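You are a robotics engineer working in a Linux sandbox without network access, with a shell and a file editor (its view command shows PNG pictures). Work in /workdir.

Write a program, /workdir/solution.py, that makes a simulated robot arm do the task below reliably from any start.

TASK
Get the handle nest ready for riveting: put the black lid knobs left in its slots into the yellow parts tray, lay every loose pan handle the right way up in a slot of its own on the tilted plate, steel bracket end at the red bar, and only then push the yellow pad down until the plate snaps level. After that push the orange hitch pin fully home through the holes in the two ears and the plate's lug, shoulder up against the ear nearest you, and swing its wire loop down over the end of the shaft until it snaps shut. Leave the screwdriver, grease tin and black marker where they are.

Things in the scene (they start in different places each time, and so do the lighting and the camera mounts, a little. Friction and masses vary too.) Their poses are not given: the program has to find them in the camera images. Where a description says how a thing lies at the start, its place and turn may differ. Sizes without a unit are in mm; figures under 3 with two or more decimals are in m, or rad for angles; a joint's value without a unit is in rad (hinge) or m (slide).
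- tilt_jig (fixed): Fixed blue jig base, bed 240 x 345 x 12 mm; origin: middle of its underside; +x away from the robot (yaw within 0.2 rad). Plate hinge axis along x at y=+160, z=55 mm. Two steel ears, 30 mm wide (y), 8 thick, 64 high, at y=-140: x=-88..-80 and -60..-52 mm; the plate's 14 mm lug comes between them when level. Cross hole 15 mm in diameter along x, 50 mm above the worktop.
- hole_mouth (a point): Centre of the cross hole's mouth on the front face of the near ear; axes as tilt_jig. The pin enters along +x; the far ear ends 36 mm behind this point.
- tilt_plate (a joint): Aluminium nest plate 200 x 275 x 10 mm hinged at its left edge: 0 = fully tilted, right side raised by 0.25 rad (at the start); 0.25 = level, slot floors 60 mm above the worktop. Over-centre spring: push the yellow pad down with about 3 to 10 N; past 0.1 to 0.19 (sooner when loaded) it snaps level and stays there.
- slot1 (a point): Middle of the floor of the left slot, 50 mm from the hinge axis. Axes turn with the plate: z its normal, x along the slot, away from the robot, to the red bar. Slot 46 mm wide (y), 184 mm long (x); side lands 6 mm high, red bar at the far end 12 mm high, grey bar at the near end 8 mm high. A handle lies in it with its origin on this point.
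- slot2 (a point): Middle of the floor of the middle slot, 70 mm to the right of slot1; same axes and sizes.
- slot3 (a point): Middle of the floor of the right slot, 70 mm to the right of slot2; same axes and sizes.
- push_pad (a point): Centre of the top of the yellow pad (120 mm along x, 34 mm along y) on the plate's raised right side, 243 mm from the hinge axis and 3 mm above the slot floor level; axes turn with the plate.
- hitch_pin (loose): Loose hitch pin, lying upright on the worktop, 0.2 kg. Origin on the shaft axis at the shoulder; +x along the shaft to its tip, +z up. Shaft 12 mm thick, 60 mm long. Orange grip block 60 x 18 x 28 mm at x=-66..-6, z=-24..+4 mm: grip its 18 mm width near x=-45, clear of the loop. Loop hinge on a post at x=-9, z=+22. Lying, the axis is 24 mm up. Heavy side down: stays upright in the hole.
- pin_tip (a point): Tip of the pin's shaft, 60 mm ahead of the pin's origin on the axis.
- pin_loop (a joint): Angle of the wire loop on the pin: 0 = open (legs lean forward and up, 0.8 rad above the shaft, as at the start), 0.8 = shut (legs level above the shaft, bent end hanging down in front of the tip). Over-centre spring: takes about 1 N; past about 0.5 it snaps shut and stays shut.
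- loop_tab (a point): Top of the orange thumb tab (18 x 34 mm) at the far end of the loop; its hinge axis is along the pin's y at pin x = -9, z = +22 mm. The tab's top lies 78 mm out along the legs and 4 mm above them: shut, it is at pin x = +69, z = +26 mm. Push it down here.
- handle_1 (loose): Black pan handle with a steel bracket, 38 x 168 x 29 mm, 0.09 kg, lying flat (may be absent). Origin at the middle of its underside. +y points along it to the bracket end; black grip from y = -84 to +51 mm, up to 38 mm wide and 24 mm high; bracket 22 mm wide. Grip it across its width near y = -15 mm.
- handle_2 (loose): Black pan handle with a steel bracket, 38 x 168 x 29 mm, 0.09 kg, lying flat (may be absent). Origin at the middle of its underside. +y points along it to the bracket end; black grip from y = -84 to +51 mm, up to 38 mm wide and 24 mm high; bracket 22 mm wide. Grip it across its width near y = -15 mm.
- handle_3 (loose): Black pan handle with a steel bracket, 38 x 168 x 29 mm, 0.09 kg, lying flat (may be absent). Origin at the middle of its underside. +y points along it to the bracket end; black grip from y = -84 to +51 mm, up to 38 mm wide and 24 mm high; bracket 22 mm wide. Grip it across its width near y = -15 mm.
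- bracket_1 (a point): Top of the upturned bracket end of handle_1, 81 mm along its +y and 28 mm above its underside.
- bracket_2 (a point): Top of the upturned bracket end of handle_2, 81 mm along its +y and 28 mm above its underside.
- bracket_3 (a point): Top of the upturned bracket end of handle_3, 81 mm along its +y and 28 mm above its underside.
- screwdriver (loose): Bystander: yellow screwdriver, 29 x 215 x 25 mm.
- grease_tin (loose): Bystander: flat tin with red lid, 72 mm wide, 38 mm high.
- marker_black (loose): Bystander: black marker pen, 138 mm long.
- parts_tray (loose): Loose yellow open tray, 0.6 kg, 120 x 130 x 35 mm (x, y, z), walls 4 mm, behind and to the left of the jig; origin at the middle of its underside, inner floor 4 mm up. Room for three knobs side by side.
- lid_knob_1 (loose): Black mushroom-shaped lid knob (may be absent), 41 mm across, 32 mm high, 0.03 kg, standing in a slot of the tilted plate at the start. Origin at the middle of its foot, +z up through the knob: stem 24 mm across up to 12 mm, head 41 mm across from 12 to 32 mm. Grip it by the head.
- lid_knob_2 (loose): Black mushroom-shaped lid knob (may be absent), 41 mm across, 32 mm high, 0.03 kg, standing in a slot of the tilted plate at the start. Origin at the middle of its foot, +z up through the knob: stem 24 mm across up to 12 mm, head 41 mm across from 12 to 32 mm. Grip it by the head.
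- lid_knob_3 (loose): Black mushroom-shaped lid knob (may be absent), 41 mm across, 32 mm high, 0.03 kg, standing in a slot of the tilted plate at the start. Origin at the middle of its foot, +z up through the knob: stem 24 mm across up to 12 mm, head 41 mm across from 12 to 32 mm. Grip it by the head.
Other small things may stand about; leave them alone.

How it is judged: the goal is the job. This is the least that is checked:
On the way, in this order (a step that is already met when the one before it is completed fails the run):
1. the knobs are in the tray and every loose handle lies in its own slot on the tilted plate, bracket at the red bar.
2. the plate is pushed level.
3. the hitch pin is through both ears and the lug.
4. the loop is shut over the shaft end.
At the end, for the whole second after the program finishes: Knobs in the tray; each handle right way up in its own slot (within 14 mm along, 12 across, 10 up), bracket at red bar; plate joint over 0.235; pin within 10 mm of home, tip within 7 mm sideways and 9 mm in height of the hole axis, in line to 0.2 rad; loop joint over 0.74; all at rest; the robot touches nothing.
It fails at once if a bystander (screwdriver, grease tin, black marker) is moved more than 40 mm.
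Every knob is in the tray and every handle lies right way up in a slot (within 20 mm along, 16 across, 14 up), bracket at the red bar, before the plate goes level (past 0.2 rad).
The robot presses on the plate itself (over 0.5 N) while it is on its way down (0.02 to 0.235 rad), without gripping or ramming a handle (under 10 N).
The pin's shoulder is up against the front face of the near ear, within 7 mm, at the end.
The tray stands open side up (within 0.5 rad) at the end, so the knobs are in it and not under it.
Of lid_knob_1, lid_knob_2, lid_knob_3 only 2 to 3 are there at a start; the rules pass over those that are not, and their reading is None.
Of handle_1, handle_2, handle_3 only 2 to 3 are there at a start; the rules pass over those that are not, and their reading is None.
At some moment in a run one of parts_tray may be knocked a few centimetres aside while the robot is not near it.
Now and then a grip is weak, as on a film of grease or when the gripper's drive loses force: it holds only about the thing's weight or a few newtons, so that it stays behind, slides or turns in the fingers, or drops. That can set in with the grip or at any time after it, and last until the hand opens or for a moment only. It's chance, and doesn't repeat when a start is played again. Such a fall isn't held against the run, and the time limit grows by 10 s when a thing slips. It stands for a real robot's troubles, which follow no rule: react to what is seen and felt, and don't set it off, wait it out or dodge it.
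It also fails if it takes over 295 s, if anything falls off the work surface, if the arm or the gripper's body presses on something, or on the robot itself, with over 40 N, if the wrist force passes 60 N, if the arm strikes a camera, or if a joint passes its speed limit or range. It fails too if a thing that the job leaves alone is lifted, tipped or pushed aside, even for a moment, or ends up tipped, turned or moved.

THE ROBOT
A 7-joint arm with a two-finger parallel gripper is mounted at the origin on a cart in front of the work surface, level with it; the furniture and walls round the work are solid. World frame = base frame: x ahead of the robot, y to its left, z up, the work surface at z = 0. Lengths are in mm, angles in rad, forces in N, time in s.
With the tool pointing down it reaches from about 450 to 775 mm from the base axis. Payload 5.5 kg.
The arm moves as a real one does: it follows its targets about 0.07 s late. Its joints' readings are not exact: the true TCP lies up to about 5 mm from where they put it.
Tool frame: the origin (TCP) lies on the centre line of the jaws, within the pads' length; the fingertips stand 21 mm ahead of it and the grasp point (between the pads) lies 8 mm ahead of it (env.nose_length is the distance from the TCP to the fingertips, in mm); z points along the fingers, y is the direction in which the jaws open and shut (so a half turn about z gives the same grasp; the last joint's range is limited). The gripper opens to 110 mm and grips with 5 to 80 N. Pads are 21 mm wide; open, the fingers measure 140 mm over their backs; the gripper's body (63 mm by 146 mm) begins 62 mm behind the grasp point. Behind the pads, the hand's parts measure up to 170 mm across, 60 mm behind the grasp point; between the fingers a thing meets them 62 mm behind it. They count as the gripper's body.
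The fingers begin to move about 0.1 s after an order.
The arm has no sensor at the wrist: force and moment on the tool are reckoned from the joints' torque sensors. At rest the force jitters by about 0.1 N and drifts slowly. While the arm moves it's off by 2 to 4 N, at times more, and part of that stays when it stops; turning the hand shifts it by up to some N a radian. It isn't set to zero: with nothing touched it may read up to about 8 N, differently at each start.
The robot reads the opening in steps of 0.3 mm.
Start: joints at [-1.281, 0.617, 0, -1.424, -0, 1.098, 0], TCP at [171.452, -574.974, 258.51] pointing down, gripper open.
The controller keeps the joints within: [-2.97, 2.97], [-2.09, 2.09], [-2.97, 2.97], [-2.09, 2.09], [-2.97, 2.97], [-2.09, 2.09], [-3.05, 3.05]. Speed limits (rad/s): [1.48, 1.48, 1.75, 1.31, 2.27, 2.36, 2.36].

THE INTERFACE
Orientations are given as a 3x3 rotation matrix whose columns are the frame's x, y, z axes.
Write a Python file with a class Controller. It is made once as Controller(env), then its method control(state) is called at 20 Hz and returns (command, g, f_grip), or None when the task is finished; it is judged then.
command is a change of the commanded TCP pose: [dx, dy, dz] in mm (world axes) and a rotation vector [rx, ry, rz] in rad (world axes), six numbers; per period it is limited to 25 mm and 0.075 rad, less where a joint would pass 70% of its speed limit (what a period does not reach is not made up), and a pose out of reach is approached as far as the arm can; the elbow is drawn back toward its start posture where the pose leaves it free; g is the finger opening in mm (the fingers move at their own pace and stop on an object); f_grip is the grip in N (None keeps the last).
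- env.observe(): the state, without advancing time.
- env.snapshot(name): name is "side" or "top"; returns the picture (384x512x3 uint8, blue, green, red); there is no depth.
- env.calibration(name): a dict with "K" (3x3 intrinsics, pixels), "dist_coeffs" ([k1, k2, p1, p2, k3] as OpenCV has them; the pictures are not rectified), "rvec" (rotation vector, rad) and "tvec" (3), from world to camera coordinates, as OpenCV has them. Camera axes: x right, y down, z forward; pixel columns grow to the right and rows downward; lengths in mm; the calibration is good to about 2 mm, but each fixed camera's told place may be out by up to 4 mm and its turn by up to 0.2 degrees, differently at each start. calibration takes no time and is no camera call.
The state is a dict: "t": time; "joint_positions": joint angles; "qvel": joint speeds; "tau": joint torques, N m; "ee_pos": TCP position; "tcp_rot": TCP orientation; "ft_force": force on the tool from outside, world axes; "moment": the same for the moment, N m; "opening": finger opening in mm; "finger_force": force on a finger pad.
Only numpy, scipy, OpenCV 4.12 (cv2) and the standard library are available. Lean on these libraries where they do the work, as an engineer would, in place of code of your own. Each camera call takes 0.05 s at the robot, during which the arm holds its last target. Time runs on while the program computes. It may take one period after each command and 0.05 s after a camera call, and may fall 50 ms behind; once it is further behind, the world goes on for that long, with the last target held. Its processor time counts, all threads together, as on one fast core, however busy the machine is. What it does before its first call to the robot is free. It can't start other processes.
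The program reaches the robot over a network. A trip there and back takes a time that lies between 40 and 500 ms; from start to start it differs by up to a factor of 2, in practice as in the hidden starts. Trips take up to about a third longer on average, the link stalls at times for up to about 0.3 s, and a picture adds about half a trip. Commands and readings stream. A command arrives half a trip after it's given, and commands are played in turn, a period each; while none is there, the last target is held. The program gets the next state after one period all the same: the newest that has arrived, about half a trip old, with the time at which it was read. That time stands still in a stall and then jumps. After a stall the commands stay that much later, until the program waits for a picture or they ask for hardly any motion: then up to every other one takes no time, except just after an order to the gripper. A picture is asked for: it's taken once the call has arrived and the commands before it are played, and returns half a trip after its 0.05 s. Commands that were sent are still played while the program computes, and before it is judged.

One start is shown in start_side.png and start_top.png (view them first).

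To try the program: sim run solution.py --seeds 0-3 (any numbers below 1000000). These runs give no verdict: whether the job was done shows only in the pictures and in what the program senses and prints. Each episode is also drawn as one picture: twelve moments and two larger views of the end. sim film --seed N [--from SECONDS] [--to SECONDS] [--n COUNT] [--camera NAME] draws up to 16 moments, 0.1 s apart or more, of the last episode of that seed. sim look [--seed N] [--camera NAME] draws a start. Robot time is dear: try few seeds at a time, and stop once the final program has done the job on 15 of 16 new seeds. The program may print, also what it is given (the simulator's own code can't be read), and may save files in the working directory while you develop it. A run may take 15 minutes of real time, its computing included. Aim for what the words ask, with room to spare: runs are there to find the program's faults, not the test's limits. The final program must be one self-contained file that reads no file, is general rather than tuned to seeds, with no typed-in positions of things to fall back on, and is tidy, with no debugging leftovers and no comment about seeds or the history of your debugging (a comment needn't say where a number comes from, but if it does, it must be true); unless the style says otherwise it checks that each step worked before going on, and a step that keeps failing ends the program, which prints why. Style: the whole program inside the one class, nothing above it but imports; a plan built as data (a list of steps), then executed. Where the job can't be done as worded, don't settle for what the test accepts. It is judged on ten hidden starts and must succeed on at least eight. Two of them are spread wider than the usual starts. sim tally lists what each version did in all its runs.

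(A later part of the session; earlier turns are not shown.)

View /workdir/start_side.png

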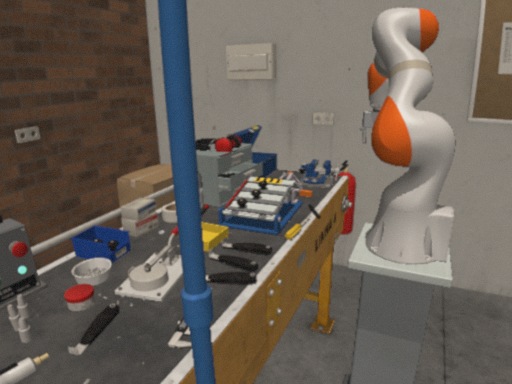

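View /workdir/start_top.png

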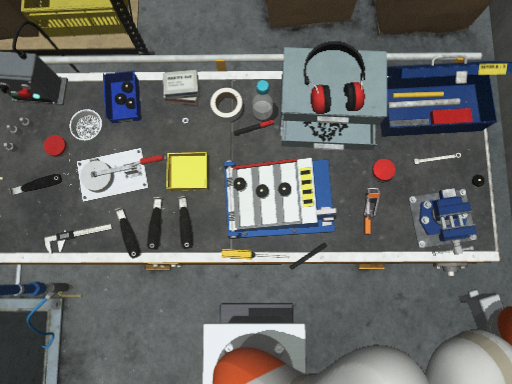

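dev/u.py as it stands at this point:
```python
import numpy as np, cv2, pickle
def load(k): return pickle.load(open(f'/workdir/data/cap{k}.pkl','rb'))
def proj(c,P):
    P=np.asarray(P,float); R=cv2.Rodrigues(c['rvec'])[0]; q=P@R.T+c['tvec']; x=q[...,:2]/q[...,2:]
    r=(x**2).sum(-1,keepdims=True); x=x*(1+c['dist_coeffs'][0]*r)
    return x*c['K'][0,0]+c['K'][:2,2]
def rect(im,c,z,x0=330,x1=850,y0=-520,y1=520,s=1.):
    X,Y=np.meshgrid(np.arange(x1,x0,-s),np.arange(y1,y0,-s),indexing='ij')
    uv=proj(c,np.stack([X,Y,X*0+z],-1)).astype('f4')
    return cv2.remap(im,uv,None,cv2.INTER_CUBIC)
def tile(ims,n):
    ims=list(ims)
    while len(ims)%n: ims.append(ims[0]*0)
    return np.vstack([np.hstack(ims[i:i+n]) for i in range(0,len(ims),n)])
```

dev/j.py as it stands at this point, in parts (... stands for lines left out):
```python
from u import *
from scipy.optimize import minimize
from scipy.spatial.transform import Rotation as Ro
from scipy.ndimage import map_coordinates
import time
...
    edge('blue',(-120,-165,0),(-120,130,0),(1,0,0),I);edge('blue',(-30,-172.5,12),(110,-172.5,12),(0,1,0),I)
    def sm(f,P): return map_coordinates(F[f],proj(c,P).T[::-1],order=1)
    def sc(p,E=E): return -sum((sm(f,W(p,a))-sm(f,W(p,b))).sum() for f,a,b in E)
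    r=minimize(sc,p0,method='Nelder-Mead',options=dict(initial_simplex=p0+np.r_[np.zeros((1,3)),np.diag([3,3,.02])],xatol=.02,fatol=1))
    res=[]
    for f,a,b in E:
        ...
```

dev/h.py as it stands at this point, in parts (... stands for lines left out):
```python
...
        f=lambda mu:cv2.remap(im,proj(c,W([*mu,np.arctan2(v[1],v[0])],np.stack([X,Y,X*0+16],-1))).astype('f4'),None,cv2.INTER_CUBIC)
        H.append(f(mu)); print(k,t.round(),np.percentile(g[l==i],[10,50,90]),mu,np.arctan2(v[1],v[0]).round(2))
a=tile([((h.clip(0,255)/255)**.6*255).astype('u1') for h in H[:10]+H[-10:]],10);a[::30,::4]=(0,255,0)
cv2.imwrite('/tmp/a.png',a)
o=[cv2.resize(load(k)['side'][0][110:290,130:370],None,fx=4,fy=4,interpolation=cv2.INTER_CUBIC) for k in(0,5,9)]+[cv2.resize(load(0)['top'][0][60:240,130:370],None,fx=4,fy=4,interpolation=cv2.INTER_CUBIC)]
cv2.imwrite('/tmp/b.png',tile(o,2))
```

```bash
cd /workdir; cat > solution.py <<'E'
import cv2
import numpy as np
from scipy import ndimage
from scipy.optimize import minimize
from scipy.spatial.transform import Rotation


class Controller:
    """Clears the handle nest, loads it, pushes it level and locks it with the hitch pin.

    Things are found in the top camera with the arm parked at its start; the offset between
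    camera and arm is measured by touching the jig. Things have 4x4 frames. A hand pose is
    [x, y, z of the fingertips, tilt about world x, tilt about world y, yaw]; at yaw 0 the jaws
    open along y. Motions are generators that yield one hand pose per control period.
    """

    class Setback(Exception):
        """This attempt at a step failed; the step may be tried again."""

    class GiveUp(Exception):
        """The job cannot go on."""

    # Arm and hand
    PERIOD = 0.05
    SHOULDER_HEIGHT, UPPER_ARM, FOREARM, WRIST_TO_TIPS = 360.0, 420.0, 400.0, 284.0
    JOINT_SPEEDS = 0.56 * np.array([1.48, 1.48, 1.31, 2.27, 2.36, 2.36])  # without joint 3
    WRIST_NEAREST = 428.0  # from the shoulder, with the elbow just short of its limit
    REACH = (370.0, 800.0)
    TRAVEL_HEIGHT = 180.0
    FINGER_THICKNESS, FINGER_HALF_WIDTH = 15.3, 11.5
    UP = np.array([0.0, 0.0, 1.0])

    # Jig. The plate's frame lies on the slot floors above the hinge, so its y is negative.
    TILT = 0.25
    SLOTS = (-50.0, -120.0, -190.0)
    PAD, PLATE_EDGE = -243.0, -265.0
    HOLE = (-88.0, -140.0, 50.0)
    EAR_TOP, LUG_END = 14.0, -22.0  # from the hole's axis

    # Parts
    TRAY_SPOTS = ((-26, -29), (26, -29), (0, 14), (-26, 16), (26, 16), (0, -29), (0, -8))
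    KNOB_HEAD = 22.0  # height of the head's middle
    EYELET = (-71.5, 0.0, 21.0)  # a handle's frame has x towards the bracket
    SHAFT_LENGTH, SHAFT_RADIUS, PIN_AXIS = 60.0, 6.0, 24.0
    PIN_GRIP = (-43.0, 0.0, -5.0)
    LOOP_OPEN = 0.8  # angle of the loop's legs above the shaft

    ATTEMPTS = 5

    def __init__(self, env):
        self.env = env
        camera = env.calibration("top")
        turn = cv2.Rodrigues(np.asarray(camera["rvec"], float))[0]
        self.projection = camera["K"] @ np.c_[turn, camera["tvec"]]
        self.undistortion = cv2.initUndistortRectifyMap(
            camera["K"], camera["dist_coeffs"], None, camera["K"], (512, 384), cv2.CV_32FC1)
        self.state = self.pose = self.park = None
        self.offset = np.zeros(3)  # the arm's coordinates minus the camera's
        self.opening, self.grip_force = 110.0, 40.0
        self.maps = self.first_dark = None
        self.jig = self.plate = self.hole = self.tray = self.pin = None
        self.level = self.pin_in_hole = self.loop_shut = False
        self.knobs, self.handles = [], []
        self.knob_count = self.handle_count = 0
        self.job = self.run()

    def control(self, state):
        self.state = state
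        if self.pose is None:
            self.pose = self.park = self.measured_pose()
        pose = next(self.job, None)
        if pose is None:
            return None
        old, new = self.hand_axes(self.pose), self.hand_axes(pose)
        step = pose[:3] - self.pose[:3] - self.env.nose_length * (new[:, 2] - old[:, 2])
        self.pose = pose
        turn = Rotation.from_matrix(new @ old.T).as_rotvec()
        return np.r_[step, turn], self.opening, self.grip_force

    # ------------------------------------------------------------------ plan

    def build_plan(self):
        """The job as a list of (name, action, test that the step has worked)."""
        plan = [("find the jig by touch", self.touch_jig, lambda: self.offset.any())]
        plan += [(f"knob {n} into the tray", self.move_knob, lambda n=n: self.stowed_knobs() >= n)
                 for n in range(1, self.knob_count + 1)]
        plan += [(f"handle {n} into a slot", self.move_handle, lambda n=n: len(self.full_slots()) >= n)
                 for n in range(1, self.handle_count + 1)]
        plan += [("all parts still in place", self.restore_part, self.is_loaded),
                 ("push the plate level", self.push_pad, lambda: self.level),
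                 ("push the pin home", self.insert_pin, self.pin_is_home),
                 ("shut the loop", self.shut_loop, lambda: self.loop_shut),
                 ("pin still home", self.insert_pin, self.pin_is_home)]
        return plan

    def run(self):
        try:
            self.survey()
            for step in self.build_plan():
                yield from self.execute(*step)
            if not self.is_loaded():
                raise self.GiveUp("a part has left its place since the plate went level")
            print("Done.")
        except self.GiveUp as reason:
            print(f"Stopped: {reason}.")

    def execute(self, name, action, worked):
        """Acts, parks and looks until the step has worked."""
        attempts = 0
        while not worked():
            if attempts == self.ATTEMPTS:
                raise self.GiveUp(f"'{name}' failed {attempts} times")
            attempts += 1
            trouble = "the picture does not show it done"
            try:
                yield from action()
            except self.Setback as setback:
                trouble = setback
            yield from self.withdraw()
            self.look()
            if not worked():
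                print(f"{self.state['t']:.0f} s, {name}: {trouble}.")

    def in_tray(self, knob):
        return np.abs(self.to_local(self.tray, knob)[:2]).max() < 56

    def stowed_knobs(self):
        return sum(self.in_tray(knob) for knob in self.knobs)

    def slot_of(self, handle):
        """The slot in which a handle lies properly, or None."""
        local = np.linalg.inv(self.plate) @ handle
        for slot in self.SLOTS:
            if abs(local[0, 3]) < 10 and abs(local[1, 3] - slot) < 9 and abs(self.yaw(local)) < 0.13:
                return slot
        return None

    def full_slots(self):
        return {self.slot_of(handle) for handle in self.handles} - {None}

    def is_loaded(self):
        return self.stowed_knobs() >= self.knob_count and len(self.full_slots()) >= self.handle_count

    def pin_gap(self):
        return -self.to_local(self.hole, self.pin[:3, 3])[0]

    def pin_is_home(self):
        return self.pin_in_hole and self.pin_gap() < 4

    # ------------------------------------------------------------------ actions

    def touch_jig(self):
        """Measures self.offset on the plate's right edge, its near edge and the grey bar's top."""
        ahead, left = self.jig[:3, 0], self.jig[:3, 1]
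        side = self.to_world(self.plate, (10, self.PLATE_EDGE, -10)) - self.FINGER_THICKNESS * left
        side = self.hand_pose(side - 9 * self.UP, ahead)
        front = self.to_world(self.plate, (-100 - self.FINGER_HALF_WIDTH, -110, -8))
        front = self.hand_pose(front, ahead)
        top = self.to_world(self.plate, (-105, -100, 8)) + self.FINGER_THICKNESS * left
        top = self.hand_pose(top, ahead)
        self.opening = 0.0
        offset = np.zeros(3)
        yield from self.travel(self.moved(side, -14 * left))
        offset += left * (yield from self.probe(side, left, 14))
        yield from self.travel(self.moved(front, -14 * ahead), height=160)
        offset += ahead * (yield from self.probe(front, ahead, 14))
        yield from self.move(self.moved(self.pose, 35 * self.UP))
        offset -= self.UP * (yield from self.probe(self.moved(top, offset), -self.UP, 8))
        self.offset = offset
        self.pose = self.moved(self.pose, -offset)

    def move_knob(self):
        loose = [knob for knob in self.knobs if not self.in_tray(knob)]
        if not loose:
            raise self.Setback("a knob is nowhere to be seen")
        knob = max(loose, key=lambda k: k[1])
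        yaws = self.yaw(self.jig) - np.pi / 2 + np.array([0, 1, -1, 2, -2, 3, -3, 4]) * np.pi / 8
        grips = [np.r_[knob - 6 * self.UP, 0, 0, yaw] for yaw in yaws]
        yield from self.pick(self.clearest(grips, 58, knob), 58, depth=18, force=20, width=(20, 46))
        yield from self.move(self.moved(self.pose, 48 * self.UP), speed=120)
        lifted = self.pose
        for last_try in (False, True):
            self.check_held(20)
            self.take_picture()
            self.find_tray()
            # The fingers stay above the rim, the jaws along x to keep the hand over the tray.
            place = np.r_[self.free_tray_spot()[:2], 39, 0, 0, -np.pi / 2]
            yield from self.travel(self.moved(place, 17 * self.UP), height=max(lifted[2], 130), speed=200)
            self.check_held(20)
            contact = yield from self.creep(place)
            if contact is None or last_try:
                break
            yield from self.travel(lifted, height=max(lifted[2], 130), speed=200)
        yield from self.release(58)

    def free_tray_spot(self):
        spots = self.to_world(self.tray, [(x, y, 0) for x, y in self.TRAY_SPOTS])
        stowed = [knob for knob in self.knobs if self.in_tray(knob)]
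        return max(spots, key=lambda s: min([45] + [np.linalg.norm((s - k)[:2]) for k in stowed]))

    def move_handle(self):
        loose = [handle for handle in self.handles if self.slot_of(handle) is None]
        if not loose:
            raise self.Setback("a handle is nowhere to be seen lying right way up")
        handle = min(loose, key=lambda h: h[1, 3])
        # Filling from the right, no handle is carried over another.
        slot = min(set(self.SLOTS[:self.handle_count]) - self.full_slots())
        grips = [self.hand_pose(self.to_world(handle, (x, 0, 8)), handle[:3, 0], handle[:3, 2])
                 for x in (-15, -28, -2, -40, 10)]
        grip = self.clearest(grips, 54, handle)
        grip[5] = self.reachable_yaw(grip)
        along = self.to_local(handle, grip[:3])[0]

        def over_plate(x, y, z):
            tips = self.to_world(self.plate, (along + x, y, 8 + z))
            return self.hand_pose(tips, self.plate[:3, 0], self.plate[:3, 2])

        yield from self.pick(grip, 54, depth=17, force=30, width=(26, 44))
        above = over_plate(0, slot, 40)
        if self.over_jig(grip[:3]):
            path = [self.moved(self.pose, 45 * self.UP), above]
        else:
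            gate = over_plate(-15, 0, 45)
            path = [self.at_height(self.pose, gate[2]), self.moved(gate, 50 * self.jig[:3, 1]), gate, above]
        yield from self.move(path[0], speed=130)
        self.check_held(26)
        yield from self.move(*path[1:], speed=180)
        yield from self.move(over_plate(0, slot, 15))
        self.check_held(26)
        yield from self.creep(over_plate(0, slot + 1, 1.5), force=4)
        yield from self.release(48)
        yield from self.move(above)

    def restore_part(self):
        yield from self.move_knob() if self.stowed_knobs() < self.knob_count else self.move_handle()

    def push_pad(self):
        def on_pad(tilt, gap):
            tips = self.to_world(self.plate_frame(self.jig, tilt), (0, self.PAD, 3 + gap))
            return self.hand_pose(tips, -self.jig[:3, 1])

        self.opening = 0.0
        yield from self.travel(on_pad(self.TILT, 10))
        yield from self.creep(on_pad(0, 5), force=22, lead=6)

    def insert_pin(self):
        if self.pin is None:
            raise self.Setback("the pin is nowhere to be seen standing upright")
        if self.loop_shut and not self.pin_in_hole:
            raise self.GiveUp("the loop has snapped shut in front of the loose pin")
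        lean = self.pin_lean()
        grip = self.pin_grip(self.pin, lean)
        grip[5] = self.reachable_yaw(grip)
        yield from self.pick(grip, 38, depth=22, force=80, width=(15, 21))
        hole = self.hole
        if not self.pin_in_hole:
            beside = self.pin_grip(hole @ self.frame(-self.SHAFT_LENGTH - 10, -60, 4), lean)
            route = [self.at_height(grip, beside[2]), beside]
            try:
                yield from self.move(route[0], speed=70)
                self.check_held(15)
                yield from self.move(beside, speed=100)
                hole = yield from self.find_hole(lean)
                yield from self.start_pin(hole, lean)
            except self.Setback:
                if self.state["opening"] > 15:
                    yield from self.put_pin_back(route, grip)
                raise
        yield from self.creep(self.pin_grip(hole @ self.frame(7), lean), force=12, lead=1.6, comply=True)
        yield from self.release(38)

    def pin_grip(self, pin, lean):
        """The hand's pose on a pin, with the wrist leaning towards the pin's tip."""
        normal = pin[:3, :3] @ (np.sin(lean), 0, np.cos(lean))
        return self.hand_pose(self.to_world(pin, self.PIN_GRIP) - 13 * normal, pin[:3, 0], normal)

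    def pin_lean(self):
        """The least lean with which the arm can hold the pin in front of the hole."""
        pin = self.hole @ self.frame(-self.SHAFT_LENGTH - 10)
        for lean in np.linspace(0, 0.3, 16):
            if np.linalg.norm(self.wrist(self.pin_grip(pin, lean))) > self.WRIST_NEAREST:
                break
        return lean

    def find_hole(self, lean):
        """Touches the lug's end and the near ear's top with the shaft; returns the hole's frame."""
        def pin_at(y, z):
            return self.pin_grip(self.hole @ self.frame(24 - self.SHAFT_LENGTH, y, z), lean)

        side, top = self.LUG_END - self.SHAFT_RADIUS, self.EAR_TOP + self.SHAFT_RADIUS
        self.check_held(15)
        yield from self.move(pin_at(side - 16, 2))
        left = yield from self.probe(pin_at(side, 2), self.hole[:3, 1], 6, force=3, lead=0.8)
        yield from self.move(pin_at(side - 6, top + 8), pin_at(left, top + 8), speed=70)
        down = yield from self.probe(pin_at(left, top), -self.UP, 5, force=3, lead=0.6)
        return self.hole @ self.frame(0, left, -down)

    def start_pin(self, hole, lean):
        """Slides the shaft through ears and lug, trying around the mouth if it catches."""
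        back = -self.SHAFT_LENGTH - 6
        yield from self.move(self.at_height(self.pin_grip(hole @ self.frame(back), lean), self.pose[2]))
        for y, z in ((0, 0), (0, 2), (0, -2), (2, 0), (-2, 0)):
            self.check_held(15)
            outside = self.pin_grip(hole @ self.frame(back, y, z), lean)
            inside = self.pin_grip(hole @ self.frame(-18, y, z), lean)
            yield from self.move(outside)
            if (yield from self.creep(inside, force=9, lead=1.8, comply=True)) is None:
                return
            yield from self.move(outside, speed=40)
        raise self.Setback("the pin does not enter the hole")

    def put_pin_back(self, route, grip):
        yield from self.move(self.moved(self.pose, 10 * self.UP))
        yield from self.move(self.at_height(route[1], self.pose[2]), route[0], speed=100)
        yield from self.creep(grip, force=15)
        yield from self.release(38)

    def shut_loop(self):
        if not self.pin_is_home():
            yield from self.insert_pin()
            return

        def on_tab(angle):
            return self.hand_pose(self.to_world(self.pin, self.loop_point(angle, 78, 0)), self.hole[:3, 0])

        # On the sloping tab it is the fingertips' leading edge that touches.
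        edge = -self.FINGER_HALF_WIDTH * self.hole[:3, 0]
        self.opening, self.grip_force = 0.0, 40.0
        yield from self.travel(self.moved(on_tab(self.LOOP_OPEN), edge + 12 * self.UP))
        yield from self.creep(self.moved(on_tab(0.5), edge), force=9, lead=5)
        yield from self.creep(self.moved(on_tab(0.15), edge / 2), force=9, lead=4)

    # ------------------------------------------------------------------ hand

    def clearest(self, grips, opening, thing):
        """The first grip that leaves the fingers free, or else the one with the most room."""
        outer = opening / 2 + self.FINGER_THICKNESS + 2
        tips = [(x, side * y, 0) for x in (-13, 0, 13) for side in (-1, 1)
                for y in np.linspace(opening / 2, outer, 5)]

        def room(grip):
            points = grip[:3] + tips @ self.hand_axes(grip).T
            return min(1.0, (points[:, 2] - self.skyline(points, thing)).min())

        return max(grips, key=room)

    def pick(self, grip, opening, depth, force, width):
        """Feels down the last `depth` to the grip and closes on a thing of the given width."""
        self.opening = opening
        yield from self.travel(self.moved(grip, -(depth + 4) * self.hand_axes(grip)[:, 2]))
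        contact = yield from self.creep(grip)
        if contact is not None:
            if np.linalg.norm(contact - grip[:3]) > depth - 7:
                raise self.Setback("the fingers landed on something")
            yield from self.move(self.moved(self.pose, self.UP))
        self.opening, self.grip_force = 0.0, force
        yield from self.wait(2.0, lambda: self.state["finger_force"] > 0.6 * force)
        yield from self.wait(0.3)
        if not width[0] < self.state["opening"] < width[1]:
            found = self.state["opening"]
            yield from self.release(opening)
            raise self.Setback(f"the fingers closed to {found:.0f} mm")

    def check_held(self, width):
        if self.state["opening"] < width:
            raise self.Setback("it slipped out of the fingers")

    def release(self, opening):
        self.opening = opening
        yield from self.wait(1.5, lambda: self.state["opening"] > opening - 2)
        yield from self.wait(0.15)

    # ------------------------------------------------------------------ motion

    def wait(self, seconds, until=lambda: False):
        end = self.state["t"] + seconds
        while self.state["t"] < end and not until():
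            yield self.pose

    def lag(self):
        return np.linalg.norm((self.measured_pose() - self.pose) * (1, 1, 1, 100, 100, 100))

    def move(self, *poses, speed=150.0):
        """Moves through the poses within the joints' speeds, and waits until the arm is there."""
        for _ in range(3):
            corners = [self.pose, *poses]
            path = np.vstack([np.linspace(a, b, 12) for a, b in zip(corners, corners[1:])])
            steps = np.diff(path, axis=0)
            times = np.r_[0, np.cumsum(np.max([
                (np.abs(np.diff(self.joint_path(path), axis=0)) / self.JOINT_SPEEDS).max(axis=1),
                np.linalg.norm(steps[:, :3], axis=1) / speed,
                np.linalg.norm(steps[:, 3:], axis=1) / 1.2], axis=0))]
            ramp = 7 if times[-1] > 0.25 else 5
            ticks = np.arange(-(ramp // 2), times[-1] / self.PERIOD + ramp // 2 + 1) * self.PERIOD
            timed = np.column_stack([np.interp(ticks, times, column) for column in path.T])
            yield from ndimage.uniform_filter1d(timed, ramp, axis=0, mode="nearest")[1:]
            yield from self.wait(1.5, lambda: self.lag() < 0.4)
            if self.lag() < 1.5:
                return
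            # What the arm could not follow is not made up, so go on from where it is.
            self.pose, poses, speed = self.measured_pose(), poses[-1:], speed / 3
        raise self.Setback("the arm cannot get there")

    def travel(self, goal, height=TRAVEL_HEIGHT, speed=420.0):
        """Goes up, round the base and down to the goal."""
        arc = np.linspace(self.at_height(self.pose, max(height, self.pose[2])),
                          self.at_height(goal, max(height, goal[2])), 9)
        ends = arc[[0, -1], 0] + 1j * arc[[0, -1], 1]
        ground = np.linspace(*np.abs(ends), 9) * np.exp(1j * np.linspace(*np.angle(ends), 9))
        arc[:, 0], arc[:, 1] = ground.real, ground.imag
        yield from self.move(*arc, goal, speed=speed)

    def withdraw(self):
        """Lets go of whatever is still between the fingers and parks out of the camera's way."""
        if self.opening == 0 and self.state["opening"] > 3:
            yield from self.release(self.state["opening"] + 14)
        try:
            yield from self.travel(self.park)
        except self.Setback as setback:
            raise self.GiveUp("the arm cannot get back to its start") from setback

    def creep(self, goal, force=6.0, lead=2.0, comply=False):
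        """Goes straight towards the goal until resisted; returns where it touched, or None.

        The target is never more than `lead` ahead of the last reading, which bounds the force
        however late the readings come. With `comply` the hand gives way to sideways forces.
        """
        direction = goal[:3] - self.pose[:3]
        remaining = np.linalg.norm(direction)
        direction = direction / remaining
        yield from self.wait(0.1)
        zero = np.array(self.state["ft_force"])
        deadline = self.state["t"] + 3 + remaining / lead
        read_at = None
        while self.state["t"] < deadline:
            load = self.state["ft_force"] - zero
            resistance = -load @ direction
            tips = self.measured_pose()[:3]
            ahead = (self.pose[:3] - tips) @ direction
            if resistance > force or np.linalg.norm(load) > force + 15:
                yield self.moved(self.pose, -ahead * direction)
                return tips
            if remaining <= 0 and ahead < 0.4:
                return None
            advance = np.clip(lead - ahead, 0, min(lead / 4.5, remaining))
            remaining -= advance
            step = advance * direction
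            sideways = load + resistance * direction
            if comply and self.state["t"] != read_at and np.linalg.norm(sideways) > 4:
                step = step + 0.04 * sideways / np.linalg.norm(sideways)
            read_at = self.state["t"]
            yield self.moved(self.pose, step)
        raise self.Setback("the arm does not follow")

    def probe(self, expected, direction, margin, force=5.0, lead=1.2):
        """Returns how far beyond the expected pose the hand is stopped."""
        yield from self.move(self.moved(expected, -margin * direction))
        contact = yield from self.creep(self.moved(expected, margin * direction), force, lead)
        yield from self.move(self.moved(self.pose, -5 * direction))
        if contact is None:
            raise self.Setback("no contact where the jig should be")
        return (contact - expected[:3]) @ direction

    # ------------------------------------------------------------------ kinematics

    @staticmethod
    def hand_axes(pose):
        tilt = Rotation.from_rotvec(pose[..., 3:] * (1, 1, 0))
        return (tilt * Rotation.from_rotvec(pose[..., 3:] * (0, 0, 1))).as_matrix() * (-1, 1, -1)

    def hand_pose(self, tips, heading, normal=UP):
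        """The pose that points against `normal`, with the jaws opening across `heading`."""
        tilt = np.cross(self.UP, normal) / np.sinc(np.arccos(min(normal[2], 1.0)) / np.pi)
        x, y, _ = Rotation.from_rotvec(-tilt).apply(np.array(heading))
        return np.r_[tips, tilt[:2], np.arctan2(y, x)]

    def measured_pose(self):
        axes = np.asarray(self.state["tcp_rot"])
        tips = self.state["ee_pos"] + self.env.nose_length * axes[:, 2] - self.offset
        pose = self.hand_pose(tips, -axes[:, 0], -axes[:, 2])
        if self.pose is not None:
            pose[5] = np.unwrap([self.pose[5], pose[5]])[1]
        return pose

    @staticmethod
    def reachable_yaw(pose):
        """The pose's yaw, brought into the last joint's range."""
        bearing = np.arctan2(pose[1], pose[0])
        return np.clip(np.unwrap([bearing, pose[5]])[1], bearing - 3.0, bearing + 3.0)

    def wrist(self, pose):
        """The wrist's centre, seen from the shoulder."""
        return (pose[..., :3] + self.offset - self.WRIST_TO_TIPS * self.hand_axes(pose)[..., 2]
                - self.SHOULDER_HEIGHT * self.UP)

    def joint_path(self, poses):
        """Joint angles along a path, with the elbow upright (joint 3 at zero and left out)."""
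        wrist = self.wrist(poses)
        span, upper, fore = np.linalg.norm(wrist, axis=1), self.UPPER_ARM, self.FOREARM
        base = np.arctan2(wrist[:, 1], wrist[:, 0])
        elbow = np.arccos(np.clip((span ** 2 - upper ** 2 - fore ** 2) / (2 * upper * fore), -1, 1))
        shoulder = np.arccos(wrist[:, 2] / span) - np.arcsin(fore * np.sin(elbow) / span)
        forearm = Rotation.from_euler("ZY", np.c_[base, shoulder + elbow])
        hand = (forearm.inv() * Rotation.from_matrix(self.hand_axes(poses))).as_euler("ZYZ")
        return np.unwrap(np.c_[base, shoulder, elbow, hand], axis=0)

    # ------------------------------------------------------------------ geometry

    @staticmethod
    def moved(pose, shift):
        return np.r_[pose[:3] + shift, pose[3:]]

    @staticmethod
    def at_height(pose, z):
        return np.r_[pose[:2], z, pose[3:]]

    @staticmethod
    def frame(x=0.0, y=0.0, z=0.0, yaw=0.0, pitch=0.0, roll=0.0):
        frame = np.eye(4)
        frame[:3, :3] = Rotation.from_euler("ZYX", (yaw, pitch, roll)).as_matrix()
        frame[:3, 3] = x, y, z
        return frame

    @staticmethod
    def yaw(frame):
        return np.arctan2(frame[1, 0], frame[0, 0])

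    @staticmethod
    def to_world(frame, points):
        return np.asarray(points, float) @ frame[:3, :3].T + frame[:3, 3]

    @staticmethod
    def to_local(frame, points):
        return (points - frame[:3, 3]) @ frame[:3, :3]

    @staticmethod
    def rectangle(x0, x1, y0, y1, z):
        return [(x0, y0, z), (x1, y0, z), (x1, y1, z), (x0, y1, z), (x0, y0, z)]

    @staticmethod
    def loop_point(angle, out, y):
        """A point on the tab's top, `out` along the loop's legs, in the pin's frame."""
        cos, sin = np.cos(angle), np.sin(angle)
        return -9 + out * cos - 4 * sin, y, 22 + out * sin + 4 * cos

    def plate_frame(self, jig, tilt):
        return jig @ self.frame(0, 160, 55, roll=-tilt) @ self.frame(z=5)

    def in_reach(self, point):
        return self.REACH[0] < np.hypot(point[0], point[1]) < self.REACH[1] and point[0] > abs(point[1]) / 2

    def over_jig(self, points):
        """Whether points lie over the jig's plate."""
        x, y, _ = self.to_local(self.jig, points).T
        return (np.abs(x) < 102) & (y > -102) & (y < 172)

    def ground(self, points):
        """Height of the worktop, jig or tray under the points."""
        x, y, _ = self.to_local(self.jig, points).T
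        normal = self.plate[:3, 2]
        floor = points[:, 2] - self.to_local(self.plate, points)[:, 2] / normal[2]
        across = self.to_local(self.plate, np.c_[points[:, :2], floor])[:, 1]
        land = np.abs(across[:, None] - self.SLOTS).min(axis=1) > 23
        plate = floor + np.select([x > 92, x < -92, land], [12, 8, 6])
        bed = (np.abs(x) < 122) & (np.abs(y) < 175)
        tray = (np.abs(self.to_local(self.tray, points)[:, :2]) < (62, 67)).all(axis=1)
        return np.select([self.over_jig(points), bed & (y > 142), bed, tray], [plate, 70, 12, 35])

    def skyline(self, points, ignored):
        """Height of everything known under the points, except one thing."""
        height = self.ground(points)
        for knob in self.knobs:
            if knob is not ignored:
                height[np.linalg.norm((points - knob)[:, :2], axis=1) < 22] = knob[2] + 12
        for handle in self.handles:
            if handle is not ignored:
                under = (np.abs(self.to_local(handle, points)[:, :2]) < (85, 19)).all(axis=1)
                height[under] = handle[2, 3] + 25
        return height

    def resting(self, handle):
        """A handle's frame once it has come to rest on whatever is under it."""
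        centre, yaw = handle[:3, 3], self.yaw(handle)
        along = np.linspace(-78, 78, 27) * np.hypot(*handle[:2, 0])
        flat = self.frame(*centre, yaw)
        heights = self.ground(centre + along[:, None] * flat[:3, 0])
        slopes = np.linspace(-0.8, 0.8, 161)
        levels = (heights - slopes[:, None] * along).max(axis=1)
        best = np.argmin(levels - 10 * slopes)  # its weight acts about 10 mm behind its middle
        normal = self.plate[:3, 2] if self.over_jig(centre) else self.UP
        return self.frame(centre[0], centre[1], levels[best], yaw, -np.arctan(slopes[best]),
                          -np.arcsin(normal @ flat[:3, 1]))

    # ------------------------------------------------------------------ vision

    def survey(self):
        self.take_picture()
        self.first_dark = ndimage.binary_dilation(self.maps["dark"] > 0.5)
        self.find_jig()
        self.find_tray()
        if self.tray is None:
            raise self.GiveUp("the tray is not in the picture")
        self.find_handles()
        self.find_knobs()
        self.knob_count, self.handle_count = len(self.knobs), len(self.handles)
        print(f"Found {self.knob_count} knobs and {self.handle_count} handles.")

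    def look(self):
        self.take_picture()
        self.level = self.match(self.plate_model(0), self.jig) > self.match(self.plate_model(self.TILT), self.jig)
        self.plate = self.plate_frame(self.jig, 0 if self.level else self.TILT)
        self.find_tray()
        self.find_handles()
        self.find_knobs()
        if self.level:
            self.find_pin()

    def take_picture(self):
        """Turns a top picture into one map for each colour of interest."""
        picture = cv2.remap(self.env.snapshot("top"), *self.undistortion, cv2.INTER_CUBIC).astype(np.float32)
        blue, green, red = cv2.split(picture)
        value, white = picture.max(axis=2), picture.min(axis=2)
        self.maps = {"value": value, "white": white,
                     "red": (red > 1.8 * np.maximum(green, blue)) & (red > 50),
                     "yellow": (np.minimum(red, green) > 1.45 * blue + 10) & (green > 0.72 * red),
                     "orange": np.clip(red - blue, 0, None) * (green < 0.8 * red) * (green - blue > 0.12 * (red - blue))}
        worktop = np.median(self.sample("value", np.mgrid[400:750:10, -500:500:10, 0:1].reshape(3, -1).T))
        self.maps["dark"] = np.clip(0.5 + (0.7 - value / worktop) * 3, 0, 1)

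    def pixels(self, points):
        projected = self.to_world(self.projection, points)
        return projected[..., :2] / projected[..., 2:]

    def sample(self, colour, points):
        return ndimage.map_coordinates(self.maps[colour], self.pixels(points).T[::-1], order=1).T

    def on_plane(self, pixels, plane):
        """Where the pixels' rays meet a frame's xy plane."""
        homography = np.linalg.inv((self.projection @ plane)[:, [0, 1, 3]])
        xy = cv2.perspectiveTransform(np.array(pixels, float).reshape(-1, 1, 2), homography)[:, 0]
        return np.squeeze(self.to_world(plane, np.c_[xy, np.zeros(len(xy))]))

    def on_support(self, pixel, height):
        """The point seen at a pixel, `height` above the plate or else the worktop, and that frame."""
        point = self.on_plane(pixel, self.plate @ self.frame(z=height))
        if self.over_jig(point):
            return point, self.plate
        return self.on_plane(pixel, self.frame(z=height)), np.eye(4)

    @staticmethod
    def blobs(mask, least):
        """The pixels of each connected patch, largest first."""
        labels, _ = ndimage.label(mask, np.ones((3, 3)))
        patches = ndimage.value_indices(labels, ignore_value=0).values()
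        return sorted((np.c_[u, v] for v, u in patches if len(u) >= least), key=len, reverse=True)

    def edges(self, colour, corners, weight=1.0):
        """A model part: point pairs astride a polyline that has more of the colour on its left."""
        inside, outside = [], []
        corners = np.asarray(corners, float)
        for a, b in zip(corners, corners[1:]):
            count = int(np.linalg.norm(b - a) / 3) + 1
            points = a + np.outer((np.arange(count) + 0.5) / count, b - a)
            normal = np.cross(self.UP, b - a)
            normal *= 2.5 / np.linalg.norm(normal)
            inside.append(points + normal)
            outside.append(points - normal)
        return colour, np.array([np.vstack(inside), np.vstack(outside)]), weight

    def match(self, model, frame):
        """Mean contrast across a model's edges."""
        return np.concatenate([weight * np.subtract(*self.sample(colour, self.to_world(frame, pairs)))
                               for colour, pairs, weight in model]).mean()

    def fit(self, model, frame):
        """Slides and turns a frame in its own xy plane until the model matches best."""
        def shifted(p):
            return frame @ self.frame(p[0], p[1], 0, p[2] / 80)

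        best = minimize(lambda p: -self.match(model, shifted(p)), np.zeros(3), method="Nelder-Mead",
                        options={"initial_simplex": 3 * np.eye(4, 3) - 0.75, "xatol": 0.1, "fatol": 0.1})
        return shifted(best.x)

    def plate_model(self, tilt):
        """The slots' floors and the pad's black stripes, in the jig's frame."""
        parts = [self.edges("white", self.rectangle(x - 6, x + 6, self.PAD - 14, self.PAD + 14, 3)[::-1])
                 for x in (-45, -15, 15, 45)]
        for y in self.SLOTS:
            parts += [self.edges("white", line) for line in (
                [(-86, y - 23, 6), (86, y - 23, 6)], [(92, y - 18, 0), (92, y + 18, 0)],
                [(86, y + 23, 0), (-86, y + 23, 0)], [(-92, y + 18, 8), (-92, y - 18, 8)])]
        pairs = np.hstack([part[1] for part in parts])
        return [("white", self.to_world(self.plate_frame(np.eye(4), tilt), pairs), 1.0)]

    def find_jig(self):
        """Starts from each red patch as long as the red bar and keeps the best fit of the plate."""
        model, found = self.plate_model(self.TILT), []
        for blob in self.blobs(self.maps["red"], 50):
            rough = self.on_plane(blob, self.frame(z=100))
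            y = rough[:, 1]
            if not (self.in_reach(rough.mean(axis=0)) and 160 < np.ptp(y) < 250):
                continue
            across = np.interp(y, (y.min(), y.max()), (-220, -14))
            bar = self.to_world(self.plate_frame(np.eye(4), self.TILT), [(96, a, 10) for a in across])
            low, high = (self.on_plane(blob, self.frame(z=z)) for z in (0, 1))
            seen = low + (high - low) * bar[:, 2:]
            yaw = -np.arctan(np.polyfit(seen[:, 1], seen[:, 0], 1)[0])
            origin = (seen - self.to_world(self.frame(yaw=yaw), bar)).mean(axis=0)
            found.append(self.fit(model, self.fit(model, self.frame(*origin, yaw))))
        if not found:
            raise self.GiveUp("the jig is not in the picture")
        self.jig = max(found, key=lambda jig: self.match(model, jig))
        self.plate = self.plate_frame(self.jig, self.TILT)
        self.hole = self.jig @ self.frame(*self.HOLE)

    def find_tray(self):
        """Goes by the tray's left side, as the arm may hide its right; unseen, it stays as it was."""
        for blob in self.blobs(ndimage.binary_closing(self.maps["yellow"]), 350):
            points = self.on_plane(blob, self.frame(z=30))
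            if not self.in_reach(points[np.argmin(points[:, 0])]):
                continue
            angle = cv2.minAreaRect(points[:, :2].astype(np.float32))[2]
            turned = self.frame(yaw=np.radians((angle + 45) % 90 - 45))
            x, y, _ = self.to_local(turned, points).T
            if 110 < np.ptp(x) < 145 and 60 < np.ptp(y) < 145:
                self.tray = turned @ self.frame(x.max() - 61, y.max() - 65)
                return

    def find_handles(self):
        """A handle is a bright eyelet at one end of a black grip, with steel at the other."""
        half = [(-60, 17, 12), (-30, 19, 12), (0, 17, 12), (42, 12, 12)]
        turn = np.linspace(0, 2 * np.pi, 13)
        eyelet = self.edges("white", self.EYELET + 7 * np.c_[np.cos(turn), np.sin(turn), 0 * turn], 2.0)
        bracket = self.edges("white", [(76, 11, 8), (51, 11, 8), (51, -11, 8), (76, -11, 8)])
        model = [eyelet, bracket, self.edges("dark", half[::-1], 40),
                 self.edges("dark", np.multiply(half, (1, -1, 1)), 40)]
        grip = np.array([(x, side * (10 - max(x, 0) / 8), 18) for x in range(-56, 42, 8) for side in (-1, 0, 1)])
        headings = [self.frame(yaw=yaw) @ self.frame(*np.negative(self.EYELET))
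                    for yaw in np.radians(np.arange(0, 360, 3))]
        fans = np.array([self.to_world(heading, grip) for heading in headings])

        dark = self.maps["dark"] > 0.5
        spots = cv2.GaussianBlur(self.maps["white"], (0, 0), 1.5) - cv2.GaussianBlur(self.maps["white"], (0, 0), 2.2)
        spots = (spots == ndimage.maximum_filter(spots, 5)) & (spots > 6)
        found = []
        for pixel in np.argwhere(spots & (cv2.blur(np.float32(dark), (11, 11)) > 0.25))[:, ::-1]:
            point, support = self.on_support(pixel, self.EYELET[2])
            pivot = support @ self.frame(*self.to_local(support, point))
            blackness = self.sample("dark", self.to_world(pivot, fans)).mean(axis=1)
            best = np.argmax(ndimage.uniform_filter1d(blackness, 5, mode="wrap"))
            handle = pivot @ headings[best]
            if blackness[best] < 0.75 or not self.in_reach(handle[:3, 3]):
                continue
            handle = max((pivot @ headings[i] for i in np.flatnonzero(blackness > 0.7)),
                         key=lambda h: self.match(model, h))
            for _ in range(3):
                handle = self.resting(handle)
                seen = self.on_plane(pixel, handle @ self.frame(*self.EYELET))
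                handle[:3, 3] += seen - self.to_world(handle, self.EYELET)
            handle = self.fit(model, handle)
            if self.match([eyelet], handle) > 50 and self.match([bracket], handle) > 15:
                found.append(handle)
        self.handles = []
        for handle in sorted(found, key=lambda h: -self.match(model, h)):
            if all(np.linalg.norm(handle[:2, 3] - other[:2, 3]) > 25 for other in self.handles):
                self.handles.append(handle)

    def find_knobs(self):
        """Black discs on the plate or in the tray; if one is missing, the best new one elsewhere."""
        dark = self.maps["dark"] > 0.5
        for highlight in self.blobs(ndimage.binary_fill_holes(dark) & ~dark, 1):
            dark[highlight[:, 1], highlight[:, 0]] = len(highlight) < 40
        dark = dark.astype(np.uint8)
        for handle in self.handles:
            outline = self.pixels(self.to_world(handle, self.rectangle(-88, 60, -21, 21, 12)))
            cv2.fillConvexPoly(dark, np.int32(outline.round()), 0)
        radius = cv2.distanceTransform(dark, cv2.DIST_L2, cv2.DIST_MASK_PRECISE)
        rows, columns = np.nonzero(dark)
        self.knobs, strays = [], []
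        for core in self.blobs(radius > np.maximum(3.5, 0.85 * ndimage.maximum_filter(radius, 9)), 1):
            pixel = core.mean(axis=0)
            near = np.hypot(columns - pixel[0], rows - pixel[1]) < 8
            knob, support = self.on_support((columns[near].mean(), rows[near].mean()), self.KNOB_HEAD)
            if any(np.linalg.norm(knob - other) < 25 for other in self.knobs):
                continue
            if support is self.plate or self.in_tray(knob):
                self.knobs.append(knob)
            elif self.in_reach(knob) and len(core) < 30:
                area = np.count_nonzero(~self.first_dark[rows[near], columns[near]])
                if area > 45:
                    strays.append((area, knob))
        strays.sort(key=lambda stray: -stray[0])
        self.knobs += [knob for _, knob in strays[:max(0, self.knob_count - len(self.knobs))]]

    def find_pin(self):
        """Fits grip block and thumb tab: on the worktop or in the hole, the loop open or shut."""
        block = self.edges("orange", self.rectangle(-68, -6, -9, 11, 4))
        self.pin, self.pin_in_hole, self.loop_shut = None, False, False
        best = 0
        for blob in self.blobs(self.maps["orange"] > 60, 60):
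            raised = self.to_local(self.hole, self.on_plane(blob.mean(axis=0), self.hole))
            in_hole = abs(raised[1]) < 10 and -90 < raised[0] < -25
            height = self.HOLE[2] if in_hole else self.PIN_AXIS
            points = self.on_plane(blob, self.frame(z=height - 10))
            centre = points.mean(axis=0)
            if len(blob) > 400 or not self.in_reach(centre):
                continue
            axis = np.linalg.svd(points - centre, full_matrices=False)[2][0]
            for yaw in np.arctan2(axis[1], axis[0]) + np.array([0, np.pi]):
                start = self.frame(centre[0], centre[1], height, yaw) @ self.frame(36)
                corners = np.array([(x, y, z) for x in (-66, -6) for y in (-9, 9) for z in (-24, 4)], float)
                hull = cv2.convexHull(np.float32(self.pixels(self.to_world(start, corners))),
                                      clockwise=True, returnPoints=False)[:, 0]
                block = self.edges("orange", corners[np.r_[hull, hull[0]]])
                for angle in (self.LOOP_OPEN, 0):
                    outline = self.rectangle(69, 87, -17, 17, 0)
                    tab = self.edges("orange", [self.loop_point(angle, out, y) for out, y, _ in outline])
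                    pin = self.fit([block, tab], start)
                    score = min(self.match([block], pin), self.match([tab], pin))
                    if score > max(best, 25):
                        best, self.pin, self.pin_in_hole, self.loop_shut = score, pin, in_hole, angle == 0
E
python3 - <<'E'
s=open('/workdir/solution.py').read()
s=s.replace('''        block = self.edges("orange", self.rectangle(-68, -6, -9, 11, 4))
''','''        corners = [(x, y, z) for x in (-66, -6) for y in (-9, 9) for z in (-24, 4)]
''')
a=s.index('                corners = np.array([(x, y, z) for x in (-66');b=s.index('                for angle in (self.LOOP_OPEN, 0)')
s=s[:a]+'''                block = self.edges("orange", self.silhouette(corners, start))
'''+s[b:]
s=s.replace('''    def edges(self''','''    def silhouette(self, corners, frame):
        """A convex body's outline as the camera sees it, drawn on its frame's xy plane."""
        flat = self.to_local(frame, self.on_plane(self.pixels(self.to_world(frame, corners)), frame))
        hull = ConvexHull(flat[:, :2]).vertices
        return flat[np.r_[hull, hull[0]]]

    def edges(self''').replace('from scipy.spatial.t','from scipy.spatial import ConvexHull\nfrom scipy.spatial.t')
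open('/workdir/solution.py','w').write(s)
E
cd dev; cat > t.py <<'E'
from u import *
import sys,time; sys.path.insert(0,'/workdir')
from solution import Controller as C
np.set_printoptions(precision=2,suppress=True,linewidth=200)
class Env:
    nose_length=21
    def __init__(s,cal,im): s.cal=cal;s.im=im
    def calibration(s,n): return s.cal
    def snapshot(s,n): return s.im
def draw(c,im,z=2.4):
    im=cv2.resize(cv2.remap(im,*c.undistortion,cv2.INTER_CUBIC),None,fx=z,fy=z,interpolation=cv2.INTER_CUBIC)
    def P(f,p,col=(0,255,0)): cv2.polylines(im,[np.int32(((c.pixels(c.to_world(f,p))+.5)*z-.5)*16)],False,col,1,cv2.LINE_AA,4)
    P(c.tray,c.rectangle(-60,60,-65,65,35),(255,0,0));P(c.plate,c.rectangle(-100,100,-265,10,0))
    for h in c.handles: P(h,[(-84,19,12),(84,11,12),(84,-11,12),(-84,-19,12),(-84,19,12)])
    for k in c.knobs: P(c.frame(*k),[(21*np.cos(a),21*np.sin(a),0) for a in np.linspace(0,6.29,20)])
    if c.pin is not None:
        P(c.pin,c.rectangle(-66,-6,-9,9,4));P(c.pin,[c.loop_point(0 if c.loop_shut else .8,o,y) for o,y,_ in c.rectangle(69,87,-17,17,0)])
    return im[int(125*z):int(285*z),int(95*z):int(425*z)]
if __name__=='__main__':
    o=[]
    for k in range(12):
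        d=load(k);c=C(Env(d['cal']['top'],d['top'][0]));t=time.process_time();c.survey();t1=time.process_time();c.look();c.find_pin()
        print(k,c.jig[:2,3],round(c.yaw(c.jig),3),c.level,c.pin is not None and (c.pin[:3,3],c.loop_shut,c.pin_lean()),t1-t,time.process_time()-t1)
        o.append(draw(c,d['top'][0],2))
    cv2.imwrite('/tmp/a.png',tile(o,3))
E
python3 t.py
```

View /tmp/a.png

```text
Found 2 knobs and 2 handles.
0 [573.23 -90.38] -0.113 False (array([ 510.75, -386.3 ,   24.  ]), False, np.float64(0.06)) 0.15739389199999998 0.33314326799999994
Found 2 knobs and 2 handles.
1 [547.75 -80.96] 0.116 False (array([ 526.78, -407.5 ,   24.  ]), False, np.float64(0.0)) 0.17892463199999997 0.28644286399999985
Found 2 knobs and 3 handles.
2 [557.77 -99.64] 0.029 False (array([ 459.56, -433.99,   24.  ]), False, np.float64(0.0)) 0.15000010099999983 0.22625758900000026
Found 3 knobs and 2 handles.
3 [ 559.74 -126.07] -0.097 False (array([ 564.06, -344.12,   24.  ]), False, np.float64(0.02)) 0.2790459740000002 0.40727200799999963
Found 3 knobs and 2 handles.
4 [553.83 -88.09] -0.095 False (array([ 509.44, -412.97,   24.  ]), False, np.float64(0.12)) 0.17347148200000007 0.2561017620000001
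Found 3 knobs and 2 handles.
5 [ 564.8  -137.11] -0.051 False (array([ 438.96, -455.14,   24.  ]), False, np.float64(0.0)) 0.22113178899999975 0.28945429499999964
Found 3 knobs and 3 handles.
6 [565.75 -94.74] -0.023 False (array([ 440.6 , -419.17,   24.  ]), False, np.float64(0.0)) 0.17439363899999982 0.23411796400000018
Found 3 knobs and 2 handles.
7 [ 557.44 -131.94] -0.057 False (array([ 455.14, -353.46,   24.  ]), False, np.float64(0.0)) 0.1694207419999998 0.22449285500000027
Found 2 knobs and 2 handles.
8 [ 569.11 -123.27] -0.076 False (array([ 460.07, -438.56,   24.  ]), False, np.float64(0.0)) 0.1282473959999999 0.20647557200000044
Found 3 knobs and 3 handles.
9 [555.58 -95.68] 0.075 False (array([ 530.54, -385.66,   24.  ]), False, np.float64(0.0)) 0.21730042499999946 0.360740732
Found 2 knobs and 2 handles.
10 [544.72 -87.97] 0.072 False (array([ 503.51, -385.75,   24.  ]), False, np.float64(0.0)) 0.3208297050000004 0.33812102
Found 2 knobs and 3 handles.
11 [ 534.87 -174.16] -0.107 False (array([ 470.02, -414.78,   24.  ]), False, np.float64(0.0)) 0.2371038109999999 0.3822335540000008
```

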